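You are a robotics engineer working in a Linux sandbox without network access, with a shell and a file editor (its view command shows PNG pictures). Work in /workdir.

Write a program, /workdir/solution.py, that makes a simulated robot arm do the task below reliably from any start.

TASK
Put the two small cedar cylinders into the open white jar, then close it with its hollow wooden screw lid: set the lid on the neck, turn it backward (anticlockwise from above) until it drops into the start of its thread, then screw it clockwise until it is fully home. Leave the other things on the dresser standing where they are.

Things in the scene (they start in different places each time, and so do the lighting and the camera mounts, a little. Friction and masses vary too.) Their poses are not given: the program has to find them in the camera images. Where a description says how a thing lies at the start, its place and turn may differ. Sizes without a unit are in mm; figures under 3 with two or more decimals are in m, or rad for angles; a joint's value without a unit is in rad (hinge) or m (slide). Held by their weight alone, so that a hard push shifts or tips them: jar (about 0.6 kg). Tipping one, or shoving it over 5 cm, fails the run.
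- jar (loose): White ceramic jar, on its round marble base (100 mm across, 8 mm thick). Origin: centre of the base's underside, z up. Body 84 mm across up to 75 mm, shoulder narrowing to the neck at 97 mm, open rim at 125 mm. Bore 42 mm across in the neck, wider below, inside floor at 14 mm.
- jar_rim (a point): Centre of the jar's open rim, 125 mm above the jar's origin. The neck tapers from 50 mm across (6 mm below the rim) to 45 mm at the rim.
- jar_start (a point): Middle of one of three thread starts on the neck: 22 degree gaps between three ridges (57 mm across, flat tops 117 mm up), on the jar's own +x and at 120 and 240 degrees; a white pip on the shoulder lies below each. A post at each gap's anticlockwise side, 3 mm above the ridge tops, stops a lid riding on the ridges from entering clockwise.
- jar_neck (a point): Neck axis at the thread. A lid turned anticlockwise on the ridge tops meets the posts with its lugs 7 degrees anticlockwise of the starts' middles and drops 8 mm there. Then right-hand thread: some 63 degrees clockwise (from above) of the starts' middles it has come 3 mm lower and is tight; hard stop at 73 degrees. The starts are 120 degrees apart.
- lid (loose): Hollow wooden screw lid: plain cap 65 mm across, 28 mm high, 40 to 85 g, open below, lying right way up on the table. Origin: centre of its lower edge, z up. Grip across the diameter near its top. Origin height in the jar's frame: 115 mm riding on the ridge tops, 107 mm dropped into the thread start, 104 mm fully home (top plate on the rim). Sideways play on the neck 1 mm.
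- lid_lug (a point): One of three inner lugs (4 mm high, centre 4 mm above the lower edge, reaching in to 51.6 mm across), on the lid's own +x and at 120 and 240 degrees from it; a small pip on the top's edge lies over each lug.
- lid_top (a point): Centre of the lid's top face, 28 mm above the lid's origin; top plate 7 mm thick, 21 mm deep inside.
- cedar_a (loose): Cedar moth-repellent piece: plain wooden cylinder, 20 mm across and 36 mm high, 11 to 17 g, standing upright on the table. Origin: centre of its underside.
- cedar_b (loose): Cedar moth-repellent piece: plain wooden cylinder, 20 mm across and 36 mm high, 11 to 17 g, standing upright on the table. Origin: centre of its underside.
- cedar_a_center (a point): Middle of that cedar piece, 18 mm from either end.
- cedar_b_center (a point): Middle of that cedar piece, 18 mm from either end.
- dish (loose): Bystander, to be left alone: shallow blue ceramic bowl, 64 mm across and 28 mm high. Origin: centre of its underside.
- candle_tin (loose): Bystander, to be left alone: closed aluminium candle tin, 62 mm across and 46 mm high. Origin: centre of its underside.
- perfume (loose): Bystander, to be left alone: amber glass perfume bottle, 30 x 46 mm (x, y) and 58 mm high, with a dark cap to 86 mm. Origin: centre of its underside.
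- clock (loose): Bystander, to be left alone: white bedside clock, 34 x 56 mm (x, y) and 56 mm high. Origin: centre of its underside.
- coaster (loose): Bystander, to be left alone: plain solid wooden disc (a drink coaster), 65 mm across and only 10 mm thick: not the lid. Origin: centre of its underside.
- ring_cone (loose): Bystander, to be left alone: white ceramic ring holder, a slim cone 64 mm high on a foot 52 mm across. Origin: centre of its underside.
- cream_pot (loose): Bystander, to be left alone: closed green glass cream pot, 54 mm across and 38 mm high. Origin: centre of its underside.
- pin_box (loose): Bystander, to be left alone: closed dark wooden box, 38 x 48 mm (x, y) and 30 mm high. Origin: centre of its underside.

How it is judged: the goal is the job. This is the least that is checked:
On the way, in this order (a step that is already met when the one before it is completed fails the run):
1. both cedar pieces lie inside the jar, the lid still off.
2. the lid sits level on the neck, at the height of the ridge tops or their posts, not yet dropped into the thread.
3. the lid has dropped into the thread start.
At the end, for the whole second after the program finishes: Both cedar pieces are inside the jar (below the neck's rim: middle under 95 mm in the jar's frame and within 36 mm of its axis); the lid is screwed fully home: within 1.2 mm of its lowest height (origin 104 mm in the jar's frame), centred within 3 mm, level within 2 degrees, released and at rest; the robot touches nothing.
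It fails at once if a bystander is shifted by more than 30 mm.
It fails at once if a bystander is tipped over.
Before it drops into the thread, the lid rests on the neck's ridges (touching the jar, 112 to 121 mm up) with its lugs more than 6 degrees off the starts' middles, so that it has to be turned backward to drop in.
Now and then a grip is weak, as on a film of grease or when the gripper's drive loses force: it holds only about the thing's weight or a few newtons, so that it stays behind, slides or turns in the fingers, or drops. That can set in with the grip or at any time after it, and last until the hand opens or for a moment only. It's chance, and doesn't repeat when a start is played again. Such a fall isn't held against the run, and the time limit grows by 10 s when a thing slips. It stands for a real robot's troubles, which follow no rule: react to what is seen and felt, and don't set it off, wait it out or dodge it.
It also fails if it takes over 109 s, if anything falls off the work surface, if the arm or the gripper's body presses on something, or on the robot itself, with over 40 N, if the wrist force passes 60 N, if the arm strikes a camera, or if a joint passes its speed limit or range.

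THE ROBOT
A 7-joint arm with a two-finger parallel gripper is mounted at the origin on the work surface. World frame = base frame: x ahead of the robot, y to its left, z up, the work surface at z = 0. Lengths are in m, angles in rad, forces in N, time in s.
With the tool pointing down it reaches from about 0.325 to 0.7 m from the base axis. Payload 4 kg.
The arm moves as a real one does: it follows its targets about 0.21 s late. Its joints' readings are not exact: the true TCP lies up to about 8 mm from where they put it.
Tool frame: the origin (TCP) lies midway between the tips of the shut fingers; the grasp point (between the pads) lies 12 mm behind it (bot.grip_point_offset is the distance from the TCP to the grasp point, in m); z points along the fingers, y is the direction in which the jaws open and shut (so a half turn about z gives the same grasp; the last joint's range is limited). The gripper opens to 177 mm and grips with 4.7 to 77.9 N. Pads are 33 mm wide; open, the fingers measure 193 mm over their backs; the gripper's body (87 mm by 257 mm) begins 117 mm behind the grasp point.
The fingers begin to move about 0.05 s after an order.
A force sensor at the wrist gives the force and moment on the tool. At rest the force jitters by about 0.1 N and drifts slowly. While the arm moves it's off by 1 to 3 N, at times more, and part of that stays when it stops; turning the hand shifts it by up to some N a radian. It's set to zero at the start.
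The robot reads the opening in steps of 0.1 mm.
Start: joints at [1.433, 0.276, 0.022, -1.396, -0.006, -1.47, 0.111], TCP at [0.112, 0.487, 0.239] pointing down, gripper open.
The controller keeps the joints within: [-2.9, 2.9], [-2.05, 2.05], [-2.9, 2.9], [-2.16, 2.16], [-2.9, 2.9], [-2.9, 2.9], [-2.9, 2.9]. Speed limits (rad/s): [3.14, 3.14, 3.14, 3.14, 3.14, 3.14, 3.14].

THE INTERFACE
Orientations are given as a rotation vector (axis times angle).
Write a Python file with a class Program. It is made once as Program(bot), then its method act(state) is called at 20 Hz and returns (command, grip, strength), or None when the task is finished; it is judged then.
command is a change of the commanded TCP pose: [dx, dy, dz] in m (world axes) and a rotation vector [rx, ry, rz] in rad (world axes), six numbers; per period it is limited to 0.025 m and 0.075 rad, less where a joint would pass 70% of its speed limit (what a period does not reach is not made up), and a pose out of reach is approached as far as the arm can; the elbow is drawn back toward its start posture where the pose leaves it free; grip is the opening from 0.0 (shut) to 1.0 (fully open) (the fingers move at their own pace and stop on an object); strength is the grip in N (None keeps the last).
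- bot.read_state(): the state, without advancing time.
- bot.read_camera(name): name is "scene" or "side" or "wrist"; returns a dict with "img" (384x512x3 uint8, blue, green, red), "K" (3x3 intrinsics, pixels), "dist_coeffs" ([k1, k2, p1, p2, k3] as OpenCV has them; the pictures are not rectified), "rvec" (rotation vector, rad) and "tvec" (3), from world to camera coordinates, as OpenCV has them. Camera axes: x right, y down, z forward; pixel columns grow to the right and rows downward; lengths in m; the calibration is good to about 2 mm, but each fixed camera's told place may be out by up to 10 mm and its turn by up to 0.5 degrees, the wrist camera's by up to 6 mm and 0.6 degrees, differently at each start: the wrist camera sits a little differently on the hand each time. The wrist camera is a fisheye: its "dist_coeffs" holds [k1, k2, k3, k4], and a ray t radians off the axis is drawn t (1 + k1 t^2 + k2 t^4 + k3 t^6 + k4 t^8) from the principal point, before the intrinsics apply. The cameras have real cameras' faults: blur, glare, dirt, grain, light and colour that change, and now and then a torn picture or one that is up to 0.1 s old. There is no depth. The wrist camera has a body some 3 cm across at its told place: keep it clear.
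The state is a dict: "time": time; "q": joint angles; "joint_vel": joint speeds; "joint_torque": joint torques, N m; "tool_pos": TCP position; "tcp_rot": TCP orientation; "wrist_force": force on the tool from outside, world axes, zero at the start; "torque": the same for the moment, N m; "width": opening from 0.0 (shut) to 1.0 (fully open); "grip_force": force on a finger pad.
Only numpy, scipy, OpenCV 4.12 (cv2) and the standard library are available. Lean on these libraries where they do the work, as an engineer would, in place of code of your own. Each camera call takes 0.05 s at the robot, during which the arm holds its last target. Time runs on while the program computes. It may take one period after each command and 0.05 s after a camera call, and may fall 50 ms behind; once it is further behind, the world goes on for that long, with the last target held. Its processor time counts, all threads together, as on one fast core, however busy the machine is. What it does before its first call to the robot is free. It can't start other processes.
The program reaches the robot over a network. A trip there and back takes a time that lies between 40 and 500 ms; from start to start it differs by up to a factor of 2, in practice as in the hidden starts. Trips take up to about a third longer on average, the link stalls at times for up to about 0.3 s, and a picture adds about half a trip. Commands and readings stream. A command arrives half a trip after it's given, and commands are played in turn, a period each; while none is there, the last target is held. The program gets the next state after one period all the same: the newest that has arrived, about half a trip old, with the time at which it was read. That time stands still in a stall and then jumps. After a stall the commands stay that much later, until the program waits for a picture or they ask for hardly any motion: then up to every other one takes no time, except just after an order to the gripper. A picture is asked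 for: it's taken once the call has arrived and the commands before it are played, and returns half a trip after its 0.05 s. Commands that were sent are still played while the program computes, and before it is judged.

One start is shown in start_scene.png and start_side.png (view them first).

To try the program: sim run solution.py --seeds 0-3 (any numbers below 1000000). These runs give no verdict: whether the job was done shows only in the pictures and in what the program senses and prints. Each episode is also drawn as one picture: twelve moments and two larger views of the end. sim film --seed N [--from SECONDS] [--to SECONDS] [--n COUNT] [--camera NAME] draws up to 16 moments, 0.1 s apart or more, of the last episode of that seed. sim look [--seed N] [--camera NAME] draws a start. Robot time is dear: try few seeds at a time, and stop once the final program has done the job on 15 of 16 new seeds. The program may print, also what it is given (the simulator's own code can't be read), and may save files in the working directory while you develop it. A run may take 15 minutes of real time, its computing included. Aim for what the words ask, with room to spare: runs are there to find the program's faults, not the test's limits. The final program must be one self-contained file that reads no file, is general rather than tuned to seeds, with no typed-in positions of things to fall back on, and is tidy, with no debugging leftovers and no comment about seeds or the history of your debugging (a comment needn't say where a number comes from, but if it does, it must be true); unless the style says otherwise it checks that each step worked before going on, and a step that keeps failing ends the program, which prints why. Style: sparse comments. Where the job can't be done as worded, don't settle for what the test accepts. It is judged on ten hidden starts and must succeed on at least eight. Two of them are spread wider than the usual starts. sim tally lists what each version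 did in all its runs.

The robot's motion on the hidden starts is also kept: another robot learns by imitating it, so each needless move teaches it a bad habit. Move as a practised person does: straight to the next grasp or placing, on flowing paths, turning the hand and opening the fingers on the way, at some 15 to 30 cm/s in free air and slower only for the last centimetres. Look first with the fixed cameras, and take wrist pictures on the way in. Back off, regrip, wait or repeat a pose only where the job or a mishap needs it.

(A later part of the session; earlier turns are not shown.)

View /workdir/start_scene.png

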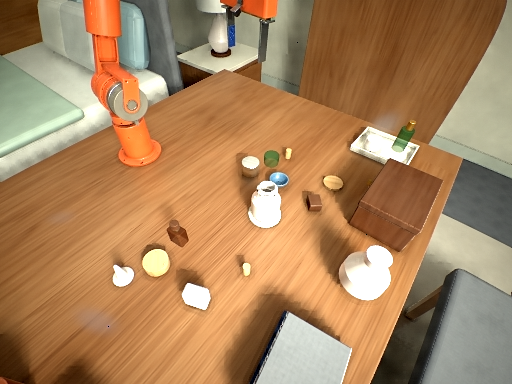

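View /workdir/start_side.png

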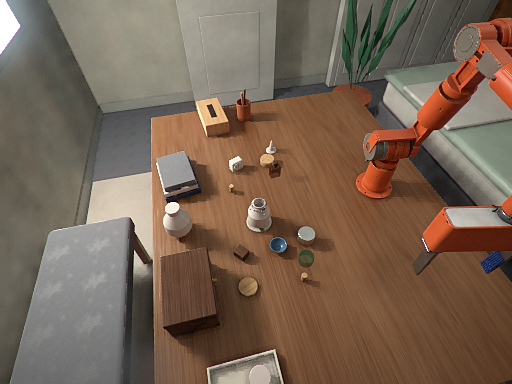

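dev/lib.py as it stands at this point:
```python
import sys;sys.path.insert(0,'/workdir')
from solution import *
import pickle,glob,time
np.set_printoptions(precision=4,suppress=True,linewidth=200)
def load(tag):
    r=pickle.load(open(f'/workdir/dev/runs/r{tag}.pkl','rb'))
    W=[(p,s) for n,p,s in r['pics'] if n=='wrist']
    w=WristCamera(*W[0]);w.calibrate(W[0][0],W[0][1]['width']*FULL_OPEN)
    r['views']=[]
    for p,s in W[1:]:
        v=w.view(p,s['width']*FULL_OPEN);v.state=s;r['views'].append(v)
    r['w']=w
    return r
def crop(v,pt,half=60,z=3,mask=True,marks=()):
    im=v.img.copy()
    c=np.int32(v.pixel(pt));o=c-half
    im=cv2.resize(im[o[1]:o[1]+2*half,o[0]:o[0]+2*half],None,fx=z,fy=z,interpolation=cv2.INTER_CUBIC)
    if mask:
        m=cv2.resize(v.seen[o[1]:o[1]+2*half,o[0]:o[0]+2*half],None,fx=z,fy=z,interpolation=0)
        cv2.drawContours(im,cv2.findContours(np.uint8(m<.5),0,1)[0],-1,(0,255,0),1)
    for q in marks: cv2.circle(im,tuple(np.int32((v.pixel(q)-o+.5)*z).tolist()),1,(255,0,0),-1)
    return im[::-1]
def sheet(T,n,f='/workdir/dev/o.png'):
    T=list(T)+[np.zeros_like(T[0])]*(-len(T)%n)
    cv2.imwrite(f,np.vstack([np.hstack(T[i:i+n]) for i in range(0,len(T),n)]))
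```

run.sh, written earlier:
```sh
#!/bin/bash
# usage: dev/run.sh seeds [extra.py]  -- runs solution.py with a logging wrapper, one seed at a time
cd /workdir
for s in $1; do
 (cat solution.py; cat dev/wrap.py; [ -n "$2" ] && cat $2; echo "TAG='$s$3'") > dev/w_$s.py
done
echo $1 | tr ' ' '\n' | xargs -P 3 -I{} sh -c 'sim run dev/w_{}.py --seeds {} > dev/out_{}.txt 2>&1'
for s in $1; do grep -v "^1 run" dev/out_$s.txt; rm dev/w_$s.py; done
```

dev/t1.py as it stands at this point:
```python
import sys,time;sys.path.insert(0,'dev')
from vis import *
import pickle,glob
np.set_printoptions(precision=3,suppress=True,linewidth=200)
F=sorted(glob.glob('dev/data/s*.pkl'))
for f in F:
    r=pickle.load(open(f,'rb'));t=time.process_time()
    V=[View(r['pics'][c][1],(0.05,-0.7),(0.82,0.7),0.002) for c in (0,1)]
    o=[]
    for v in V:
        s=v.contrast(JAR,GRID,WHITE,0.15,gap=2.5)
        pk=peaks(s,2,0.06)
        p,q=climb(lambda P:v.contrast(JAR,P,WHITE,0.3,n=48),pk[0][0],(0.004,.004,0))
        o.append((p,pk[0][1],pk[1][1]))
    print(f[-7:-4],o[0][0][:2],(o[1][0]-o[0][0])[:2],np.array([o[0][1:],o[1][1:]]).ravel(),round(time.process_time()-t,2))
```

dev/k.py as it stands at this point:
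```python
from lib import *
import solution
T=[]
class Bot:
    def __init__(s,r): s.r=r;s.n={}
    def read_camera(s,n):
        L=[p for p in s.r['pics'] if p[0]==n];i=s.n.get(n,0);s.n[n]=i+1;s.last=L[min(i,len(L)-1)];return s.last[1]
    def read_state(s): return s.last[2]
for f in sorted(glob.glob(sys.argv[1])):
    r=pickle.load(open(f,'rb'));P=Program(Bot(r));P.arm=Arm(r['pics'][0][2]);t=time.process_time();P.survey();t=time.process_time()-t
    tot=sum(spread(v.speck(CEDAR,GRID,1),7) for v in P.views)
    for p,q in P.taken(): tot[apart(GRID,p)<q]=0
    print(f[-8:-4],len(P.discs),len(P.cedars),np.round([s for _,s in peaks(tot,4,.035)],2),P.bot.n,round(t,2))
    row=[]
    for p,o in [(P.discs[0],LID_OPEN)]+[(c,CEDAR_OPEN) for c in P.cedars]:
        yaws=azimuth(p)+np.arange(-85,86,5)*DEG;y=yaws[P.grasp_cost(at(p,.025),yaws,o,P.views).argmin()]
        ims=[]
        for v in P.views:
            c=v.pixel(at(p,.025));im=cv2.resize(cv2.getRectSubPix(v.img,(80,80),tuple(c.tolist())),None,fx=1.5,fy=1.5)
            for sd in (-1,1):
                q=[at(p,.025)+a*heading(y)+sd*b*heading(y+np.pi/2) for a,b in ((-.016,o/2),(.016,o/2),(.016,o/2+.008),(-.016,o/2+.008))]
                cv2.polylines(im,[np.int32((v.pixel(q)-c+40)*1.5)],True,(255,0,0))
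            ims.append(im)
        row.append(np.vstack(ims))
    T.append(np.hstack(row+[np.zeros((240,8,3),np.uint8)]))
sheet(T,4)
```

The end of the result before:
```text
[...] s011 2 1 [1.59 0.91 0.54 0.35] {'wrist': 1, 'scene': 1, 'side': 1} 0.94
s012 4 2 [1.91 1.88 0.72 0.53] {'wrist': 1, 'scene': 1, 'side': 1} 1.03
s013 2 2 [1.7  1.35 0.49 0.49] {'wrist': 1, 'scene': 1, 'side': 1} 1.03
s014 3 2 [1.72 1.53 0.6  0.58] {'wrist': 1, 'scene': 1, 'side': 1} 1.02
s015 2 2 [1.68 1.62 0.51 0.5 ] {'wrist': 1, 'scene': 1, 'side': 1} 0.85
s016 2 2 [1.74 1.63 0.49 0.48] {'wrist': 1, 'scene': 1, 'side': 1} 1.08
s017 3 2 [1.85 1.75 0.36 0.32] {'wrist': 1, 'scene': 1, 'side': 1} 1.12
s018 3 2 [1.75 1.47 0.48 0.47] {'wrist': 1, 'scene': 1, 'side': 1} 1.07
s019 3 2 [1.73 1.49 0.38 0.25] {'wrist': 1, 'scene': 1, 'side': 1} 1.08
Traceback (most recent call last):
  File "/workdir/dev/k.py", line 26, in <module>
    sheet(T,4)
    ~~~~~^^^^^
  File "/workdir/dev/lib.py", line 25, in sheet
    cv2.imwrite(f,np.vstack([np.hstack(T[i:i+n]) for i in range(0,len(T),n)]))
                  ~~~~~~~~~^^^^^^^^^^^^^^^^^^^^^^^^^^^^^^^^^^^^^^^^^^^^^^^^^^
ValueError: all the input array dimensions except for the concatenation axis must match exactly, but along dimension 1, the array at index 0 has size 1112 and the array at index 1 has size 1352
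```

```bash
cd /workdir/dev && sed -i 's/T.append(np.hstack(row+\[np.zeros((240,8,3),np.uint8)\]))/T.append(np.hstack(row+[np.zeros((240,8+120*(3-len(row)),3),np.uint8)]))/' k.py && python k.py 'data/s*.pkl' >/dev/null; cd ..; dev/run.sh "118a 119i" dev/inject.py | grep -v "fit_jar\|lid_angle\|fit_cedar None"
```

View /workdir/dev/o.png

```text
seed 118: ran (54.33 s, 1.03 s of it while the program computed)
 peaks : {'wrist_N': 13.64, 'joint_speed': 0.42}
 printed:
 4.4 fit_cedar (([664.6, 233.4, 0. ]), ([-1.4, 13.4]), None)
 5.9 grasp (True, 19.5, 15.0)
 A cedar piece slipped from the fingers.
 7.4 fit_cedar (([664.1, 232. , 0. ]), ([-0.1, -1.7]), None)
 8.9 grasp (True, 19.5, 15.0)
 A cedar piece slipped from the fingers.
 10.4 fit_cedar (([665. , 231.2, 0. ]), ([0.2, 0.3]), None)
 11.9 grasp (True, 19.5, 15.0)
 INJECT 12.7167 [0.665 0.178 0.17 ]
 A cedar piece slipped from the fingers.
 13.8 search_cedar [([ 0.50700003, -0.245 , 0. ])]
 16.3 fit_cedar (([ 510., -238., 0.]), ([3., 7.]), None)
 17.8 grasp (True, 19.5, 15.0)
 A cedar piece slipped from the fingers.
 19.2 fit_cedar (([ 506.7, -238.2, 0. ]), ([-4.6, -0.2]), None)
 20.7 grasp (True, 19.5, 15.0)
 26.9 fit_cedar (([639.8, 218.9, 0. ]), ([ 0.8, -4.1]), -0.8835729338221293)
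 26.9 fit_cedar (([634.8, 231.2, 0. ]), ([-4.2, 8.2]), -0.8835729338221293)
 26.9 fit_cedar (([ 460.1, -146.2, 0. ]), ([ 4.1, 14.8]), 1.308996938995747)
 26.9 search_cedar [([0.639, 0.223, 0. ])]
 29.0 fit_cedar (([634.6, 231.5, 0. ]), ([-4.4, 8.5]), -0.8835729338221293)
 31.5 grasp (True, 19.6, 15.0)
 38.5 fit_lid (([340.9, 321. , 1. ]), 0.72, ([ 0.3, -8.2, 105.9]))
 38.5 fit_lid (([340.4, 320.7, -0.4]), 0.72, ([ -0.2, -8.4, 107.2]))
 40.0 grasp (True, 64.2, 20.0)
 40.0 pick_lid ('start', ([14. , 2.97]))
 42.8 fit_lid (([663.3, 104.2, 147.8]), 0.67, ([ 0.8, -0.2, 15. ]))
 45.8 lower (True, 126.8)
 48.5 lower (False, 119.6)
 48.7 lower (True, 118.9)
 48.7 enter (True, 39, 118.9)
 51.1 tighten 115.7
 51.5 fit_lid (([665.1, 104.3, 100.9]), 0.79, ([ 0.4, 0.1, 14.7]))
 The lid is home, 11.3 mm below where this grip began to turn it.
 51.5 screw_home True
seed 118 drawn, picture: /workdir/pics/film_59_118.png
seed 119: ran (38.74 s, 0.87 s of it while the program computed)
 peaks : {'wrist_N': 13.78, 'joint_speed': 0.31}
 printed:
 3.3 fit_cedar (([429.3, 368. , 0. ]), ([-5.8, -5. ]), None)
 4.8 grasp (True, 19.5, 15.0)
 INJECT 5.1833 [0.429 0.368 0.094]
 A cedar piece slipped from the fingers.
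 7.6 fit_cedar (([629.6, 147.6, 0. ]), ([-3.4, -3.4]), None)
 9.0 grasp (True, 19.5, 15.0)
 14.0 fit_cedar (([433. , 371.3, 0. ]), ([-2. , 1.3]), None)
 14.0 fit_cedar (([433.8, 367.6, 0. ]), ([-1.2, -2.4]), None)
 14.0 fit_cedar (([361.1, 130.1, 0. ]), ([-7.9, 0.1]), 0.1145372321621278)
 14.0 fit_cedar (([388.2, 118.7, 0. ]), ([ 19.2, -11.3]), None)
 14.0 fit_cedar (([ 550.3, -307.3, 0. ]), ([ -4.7, -17.3]), -1.3580843242080878)
 14.0 fit_cedar (([ 479.4, -186.2, 0. ]), ([-3.6, 16.7]), None)
 14.0 fit_cedar (([381.8, 83.7, 0. ]), ([-17.2, -25.3]), 0.9490227807719164)
 14.0 fit_cedar (([388.2, 118.6, 0. ]), ([-10.8, 9.6]), None)
 14.0 search_cedar [([0.435, 0.37 , 0. ])]
 16.9 fit_cedar (([428.9, 368.1, 0. ]), ([-6.1, -1.9]), None)
 18.4 grasp (True, 19.5, 15.0)
 24.3 fit_lid (([451.6, 182. , 4.8]), 0.94, ([ -2.7, 5.7, 103.6]))
 24.3 fit_lid (([450.2, 181.8, 0.4]), 0.92, ([ -4.1, 5.3, 108. ]))
 25.8 grasp (True, 64.2, 20.0)
 25.8 pick_lid ('start', ([112. , 3.37]))
 27.9 fit_lid (([582.9, 18.2, 149.3]), 0.79, ([ 0.7, 0.1, 13.5]))
 30.6 lower (True, 127.4)
 33.2 lower (False, 120.3)
 33.3 lower (True, 119.5)
 33.3 enter (True, 39, 119.5)
 35.7 tighten 116.2
 36.1 fit_lid (([583.8, 16.9, 102.1]), 0.76, ([ 0.6, -0.2, 13.9]))
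 The lid is home, 11.4 mm below where this grip began to turn it.
 36.1 screw_home True
seed 119 drawn, picture: /workdir/pics/film_60_119.png
```

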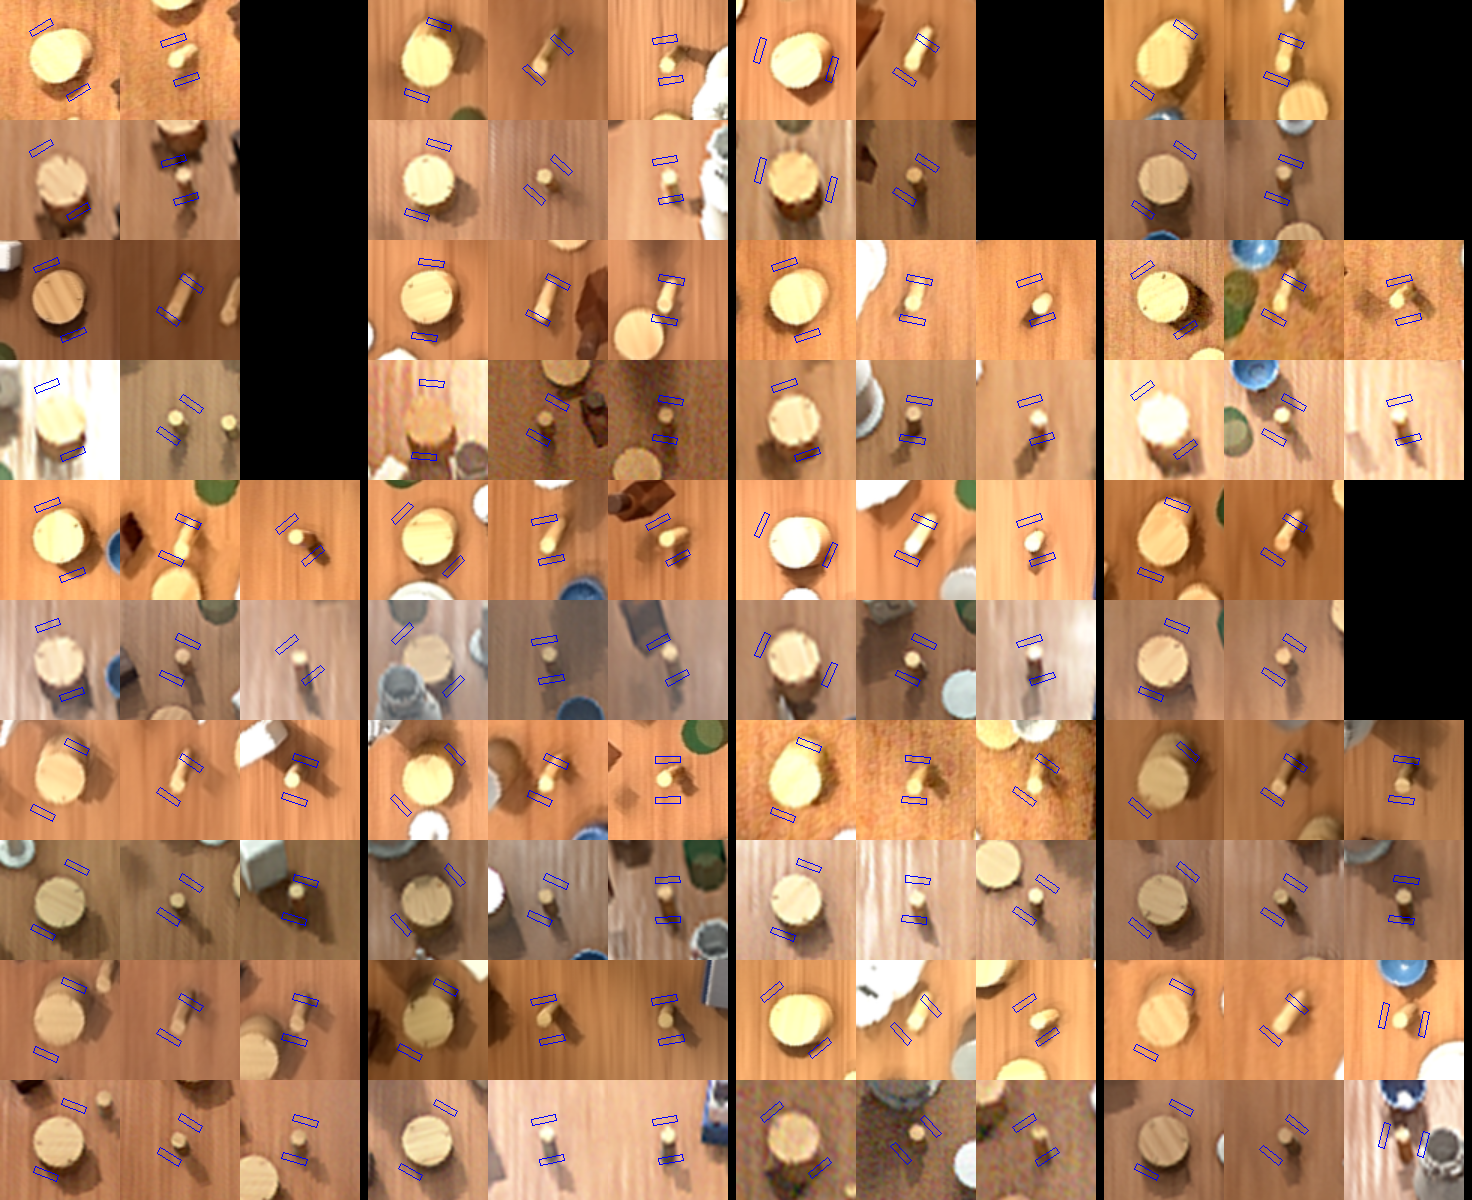

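```bash
cd /workdir/dev && python - <<'E'
from lib import *
r=pickle.load(open('runs/r118a.pkl','rb'))
for t0 in (5.9,8.9,11.9,17.8,20.7):
    print('--',t0)
    for s in r['st']:
        if t0-.15<s['time']<t0+.6: print(round(s['time'],2),(s['tool_pos']*1e3).round(1),(s['cmd']*1e3).round(1),round(s['width']*177,1),round(s['grip_force'],1),s['wrist_force'].round(1),s['grip'])
E
```

```text
-- 5.9
5.79 [664.1 235.2  19.2] [664.6 233.4  18. ] 30.1 0.0 [ 0.2 -0.4  0. ] 0.0
5.84 [664.3 234.8  18.7] [664.6 233.4  18. ] 20.8 0.2 [-0.3 -0.4  0.3] 0.0
5.89 [664.4 234.6  18.6] [664.6 233.4  18. ] 19.5 15.0 [-0.3 -0.3  3.1] 0.0
5.93 [664.4 234.5  18.6] [664.6 233.4  18.8] 19.5 15.0 [-0.5  0.3  5.1] 0.0
5.99 [664.4 234.5  18.5] [664.6 233.4  21. ] 19.5 15.0 [-0.6  0.9  7.7] 0.0
6.04 [664.5 234.4  18.2] [664.6 233.4  25.6] 19.5 11.2 [ 0.4 -0.2  2.3] 0.0
6.1 [664.3 233.8  16.7] [664.6 233.4  29.2] 19.9 1.5 [ 0.1 -0.2 -1. ] 0.041999999999999996
6.13 [664.  233.3  16.8] [664.6 233.4  31.9] 19.9 1.1 [ 0.1 -0.5  0.7] 0.041999999999999996
6.19 [663.8 232.7  16.3] [664.6 233.4  33.8] 19.9 1.0 [ 0.3 -0.5 -0.5] 0.041999999999999996
6.25 [663.7 232.5  16.1] [664.6 233.4  34.7] 19.9 0.9 [ 0.1 -0.7  0.4] 0.041999999999999996
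6.29 [663.9 232.5  16. ] [664.6 233.4  35.4] 19.9 0.9 [-0.  -0.6  0.1] 0.041999999999999996
6.34 [664.  232.6  16.1] [664.6 233.4  37.6] 20.1 0.0 [ 0.2 -0.3 -0.4] 0.041999999999999996
6.39 [663.9 232.7  17.1] [664.6 233.4  41.9] 25.4 0.0 [ 1.5 -0.2 -0.7] 0.041999999999999996
6.45 [662.8 232.3  19.9] [664.5 233.5  48.5] 35.0 0.0 [ 0.1 -1.3 -1.3] 0.041999999999999996
6.49 [662.4 232.1  22.7] [664.5 233.5  57.2] 39.1 0.0 [-0.  -1.4 -0.5] 0.044
-- 8.9
8.78 [664.6 231.3  19. ] [664.1 232.   18. ] 31.6 0.0 [ 0.4 -0.5  0.3] 0.0
8.82 [664.7 230.9  18.8] [664.1 232.   18. ] 22.4 0.2 [ 0.3 -0.3  0.3] 0.0
8.88 [664.8 230.7  18.7] [664.1 232.   18. ] 19.5 15.0 [ 0.1 -0.3  0.9] 0.0
8.93 [664.8 230.7  18.7] [664.1 232.   18.8] 19.5 15.0 [ 0.1 -0.4  2.1] 0.0
8.97 [664.8 230.7  18.7] [664.1 232.   21. ] 19.5 15.0 [ 0.  -0.6  2.8] 0.0
9.02 [664.8 230.7  18.7] [664.1 232.   25.5] 19.5 15.0 [-0.2 -0.6  3.6] 0.0
9.07 [664.7 231.   18.1] [664.1 232.   29.2] 19.8 3.5 [ 0.2 -0.4 -0.2] 0.041999999999999996
9.12 [664.5 231.   17.8] [664.1 232.   31.9] 19.9 1.1 [-0.1 -0.5  0.1] 0.041999999999999996
9.18 [664.5 231.   17.8] [664.1 232.   33.7] 19.9 1.0 [ 0.2 -0.7  0.2] 0.041999999999999996
9.22 [664.5 231.1  17.7] [664.1 232.   34.6] 19.9 1.0 [ 0.1 -0.4  0.1] 0.041999999999999996
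9.28 [664.5 231.2  17.7] [664.1 232.   35.3] 19.9 0.9 [ 0.2 -0.4  0.1] 0.041999999999999996
9.33 [664.4 231.5  17.6] [664.2 232.   37.5] 20.1 0.0 [ 0.6 -0.6  0.2] 0.041999999999999996
9.38 [664.  231.6  17.6] [664.2 231.9  41.8] 24.2 0.0 [ 0.2 -0.4 -0.1] 0.041999999999999996
9.43 [662.8 231.4  18.2] [664.3 231.8  48.4] 32.2 0.0 [ 0.5 -0.7 -0.9] 0.041999999999999996
9.47 [662.  231.2  20.5] [664.3 231.7  57.1] 38.6 0.0 [ 0.1 -1.1  0.2] 0.044
-- 11.9
11.77 [665.1 231.4  18.9] [665.  231.2  18. ] 31.6 0.0 [ 0.3 -0.1  0.3] 0.0
11.82 [665.2 231.1  18.7] [665.  231.2  18. ] 22.4 0.0 [ 0.3 -0.3  0.2] 0.0
11.87 [665.4 230.8  18.6] [665.  231.2  18. ] 19.5 15.0 [-0.  -0.2  0.6] 0.0
11.91 [665.5 230.6  18.6] [665.  231.2  18.8] 19.5 15.0 [ 0.3 -0.1  1.3] 0.0
11.97 [665.5 230.5  18.6] [665.  231.2  21. ] 19.5 15.0 [ 0.1 -0.1  1.9] 0.0
12.02 [665.5 230.5  18.6] [665.  231.2  25.5] 19.5 15.0 [ 0.2 -0.3  2.5] 0.0
12.07 [665.5 230.5  18.6] [665.  231.2  32.3] 19.5 15.0 [ 0.3 -0.4  2.9] 0.0
12.12 [665.5 230.5  18.6] [665.  231.2  41.3] 19.5 15.0 [ 0.2 -0.5  3.5] 0.0
12.18 [665.6 230.5  18.6] [665.  231.2  52.6] 19.5 15.0 [-0.  -0.4  4.6] 0.0
12.21 [665.6 230.5  18.5] [665.  231.2  65.3] 19.5 15.0 [-0.2 -0.6  4.9] 0.0
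12.27 [665.6 230.5  18.5] [665.  231.2  78.9] 19.5 15.0 [-0.6 -0.7  5.4] 0.0
12.32 [665.5 230.5  18.5] [665.  231.2  92.4] 19.5 15.0 [ 0.1 -0.7  5.4] 0.0
12.36 [665.5 230.5  18.6] [665.  231.2 105.9] 19.5 15.0 [ 0.5 -0.7  4.3] 0.0
12.42 [664.3 230.2  19.1] [665.  230.8 119.4] 19.5 15.0 [ 0.4 -0.1 -1.8] 0.0
12.47 [662.  229.3  22.7] [665.  228.4 132.7] 19.5 15.0 [ 0.1 -0.5 -2.8] 0.0
-- 17.8
17.67 [ 510.1 -238.1   18.8] [ 510. -238.   18.] 22.4 0.2 [-0.3 -0.9  0.6] 0.0
17.72 [ 510.2 -238.2   18.7] [ 510. -238.   18.] 19.5 15.0 [-0.4 -0.2  3.5] 0.0
17.77 [ 510.2 -238.2   18.6] [ 510.  -238.    18.8] 19.5 15.0 [-1.  -0.1  6.9] 0.0
17.82 [ 510.3 -238.2   18.6] [ 510. -238.   21.] 19.5 15.0 [-1.6  0.1  9.6] 0.0
17.87 [ 510.3 -238.2   18.5] [ 510.  -238.    25.6] 19.5 15.0 [-2.2  0.1 12.1] 0.0
17.91 [ 510.9 -238.2   17.6] [ 510.  -238.    32.4] 19.7 6.3 [-0.  -1.3  0.8] 0.0
17.98 [ 511.3 -238.    17.2] [ 510.  -238.    37.9] 19.8 2.6 [-0.3 -0.8  1.1] 0.041999999999999996
18.02 [ 511.2 -237.9   16.7] [ 510. -238.   42.] 19.8 2.5 [-0.1 -0.8 -0. ] 0.041999999999999996
18.07 [ 511.  -237.9   16.7] [ 510.  -238.    44.8] 19.8 2.5 [-0.3 -0.9  0.7] 0.041999999999999996
18.12 [ 511.  -237.9   16.5] [ 510.  -238.    46.1] 19.8 2.5 [-0.3 -0.6  0.1] 0.041999999999999996
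18.17 [ 510.7 -237.9   16.8] [ 510.  -238.    46.9] 19.8 2.5 [ 0.2 -0.9 -0.4] 0.041999999999999996
18.22 [ 509.2 -237.4   18.3] [ 510.1 -238.    49.1] 19.8 2.5 [ 0.4 -0.9 -1. ] 0.041999999999999996
18.27 [ 507.5 -236.9   21.2] [ 510.2 -238.    53.6] 24.1 0.0 [-0.4 -1.2 -1.1] 0.041999999999999996
18.32 [ 506.4 -236.6   25.7] [ 510.4 -238.    60.3] 32.2 0.0 [-1.  -0.9 -0.1] 0.041999999999999996
18.37 [ 507.3 -237.1   30.6] [ 510.6 -238.    68.6] 38.6 0.0 [-0.2 -0.4  0.2] 0.044
-- 20.7
20.6 [ 507.  -238.1   18.9] [ 506.7 -238.2   18. ] 30.1 0.0 [-0.  -0.8 -0. ] 0.0
20.66 [ 507.  -238.    18.6] [ 506.7 -238.2   18. ] 19.6 15.9 [-0.4 -0.7  1.8] 0.0
20.71 [ 507.  -238.1   18.6] [ 506.7 -238.2   18.8] 19.5 15.0 [-0.2 -0.7  1.6] 0.0
20.75 [ 507.  -238.1   18.5] [ 506.7 -238.2   21.1] 19.5 15.0 [-0.3 -0.6  2.1] 0.0
20.79 [ 507.  -238.    18.5] [ 506.7 -238.2   25.6] 19.5 15.0 [-0.4 -0.8  2.6] 0.0
20.84 [ 507.  -238.    18.5] [ 506.7 -238.2   32.5] 19.5 15.0 [-0.6 -0.8  3.4] 0.0
20.91 [ 507.1 -238.1   18.5] [ 506.7 -238.2   41.6] 19.5 15.0 [-0.8 -0.5  4.6] 0.0
20.95 [ 507.1 -238.1   18.5] [ 506.7 -238.2   53.1] 19.5 15.0 [-0.9 -0.5  5.5] 0.0
21.0 [ 507.1 -238.1   18.5] [ 506.7 -238.2   66.1] 19.5 15.0 [-1.1 -0.4  5.9] 0.0
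21.06 [ 507.1 -238.1   18.5] [ 506.7 -238.2   79.8] 19.5 15.0 [-1.4 -0.4  6.5] 0.0
21.1 [ 507.  -238.1   18.5] [ 506.7 -238.2   93.5] 19.5 15.0 [-0.2 -1.   5.7] 0.0
21.15 [ 507.  -238.    18.6] [ 506.7 -238.2  107.2] 19.5 15.0 [ 2.1 -1.6 -1.9] 0.0
21.2 [ 504.7 -237.    20.7] [ 507.  -237.7  121. ] 19.5 15.0 [-0.1 -0.2 -1.7] 0.0
21.26 [ 502.9 -236.3   27.4] [ 508.2 -235.2  134.4] 19.5 15.0 [-0.7 -0.8 -1.4] 0.0
```

```bash
cd /workdir && awk 'length>120{print FILENAME": "FNR}' solution.py; python -m pyflakes solution.py 2>&1 | head; md5sum solution.py; sim run solution.py --seeds 200-203
```

```text
baa71fa5920c53fddd994b9981e1c769  solution.py
seed 200: ran (41.11 s, 0.38 s of it while the program computed)
  peaks (forces smoothed over 0.04 s; joint_speed as a share of its limit): {'wrist_N': 15.9, 'joint_speed': 0.27}
  printed:
    A cedar piece slipped from the fingers.
    Taking a new grip of the lid.
    The lid is home, 0.2 mm below where this grip began to turn it.
seed 201: ran (33.77 s, 0.62 s of it while the program computed)
  peaks (forces smoothed over 0.04 s; joint_speed as a share of its limit): {'wrist_N': 15.52, 'joint_speed': 0.34}
  printed:
    A cedar piece slipped from the fingers.
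    The lid is home, 11.0 mm below where this grip began to turn it.
seed 202: ran (31.59 s, 0.69 s of it while the program computed)
  peaks (forces smoothed over 0.04 s; joint_speed as a share of its limit): {'wrist_N': 15.93, 'joint_speed': 0.3}
  printed:
    The lid is home, 11.2 mm below where this grip began to turn it.
seed 203: ran (36.3 s, 0.82 s of it while the program computed)
  peaks (forces smoothed over 0.04 s; joint_speed as a share of its limit): {'wrist_N': 12.2, 'joint_speed': 0.24}
  printed:
    The lid is home, 11.4 mm below where this grip began to turn it.
seed 200 drawn, picture: /workdir/pics/film_64_200.png
seed 201 drawn, picture: /workdir/pics/film_64_201.png
seed 202 drawn, picture: /workdir/pics/film_64_202.png
seed 203 drawn, picture: /workdir/pics/film_64_203.png
4 run
```

View /workdir/pics/film_64_200.png

```bash
cd /workdir && sim film --seed 200 --from 24 --to 41 --n 16 --camera wrist
```

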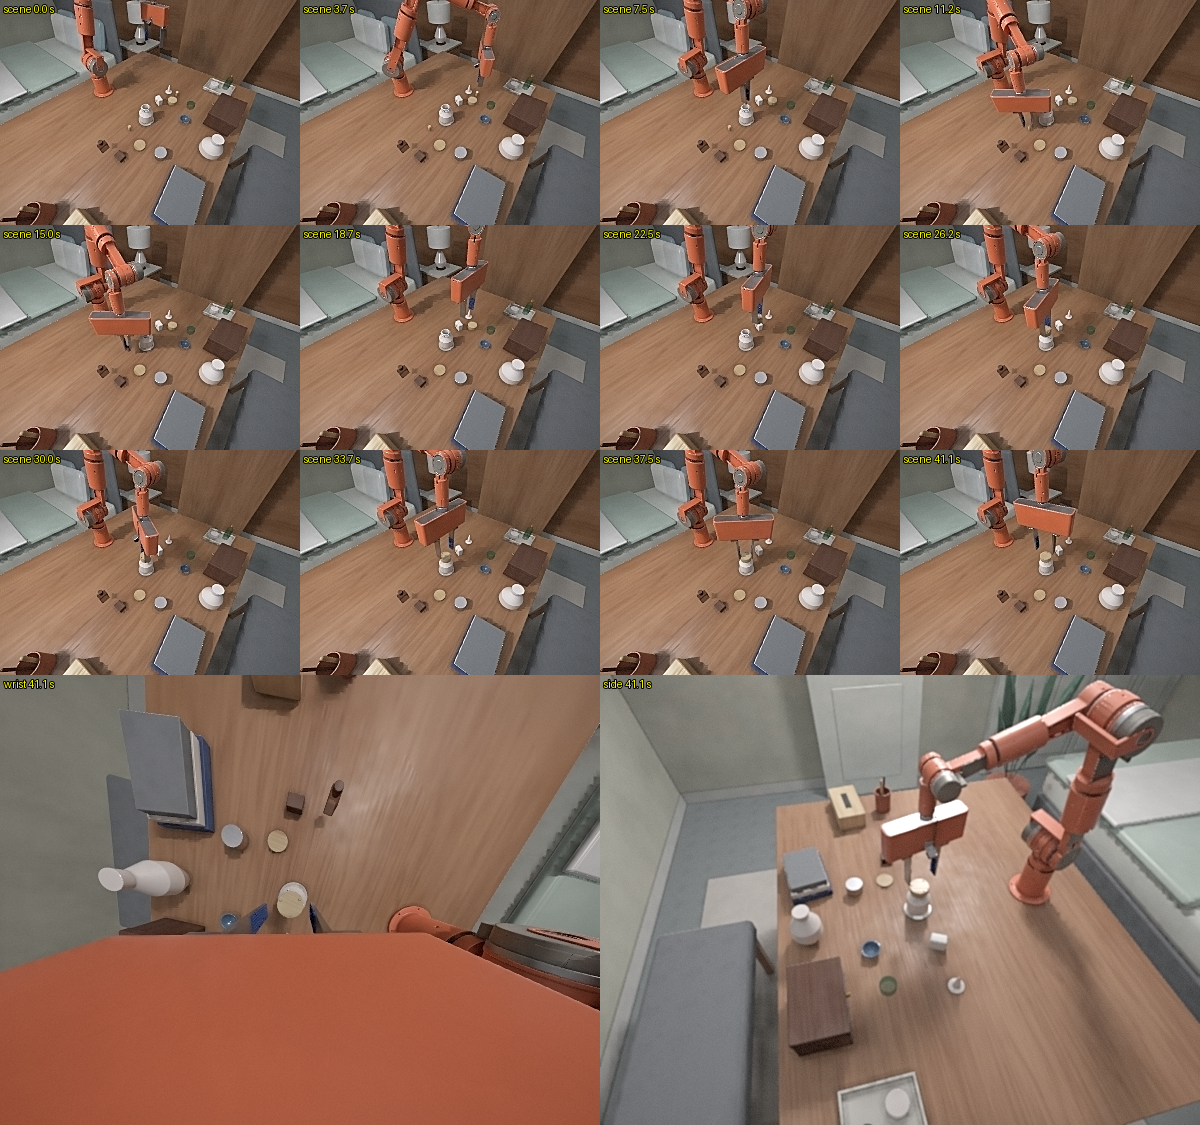

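```text
picture: /workdir/pics/part_6_200.png
```

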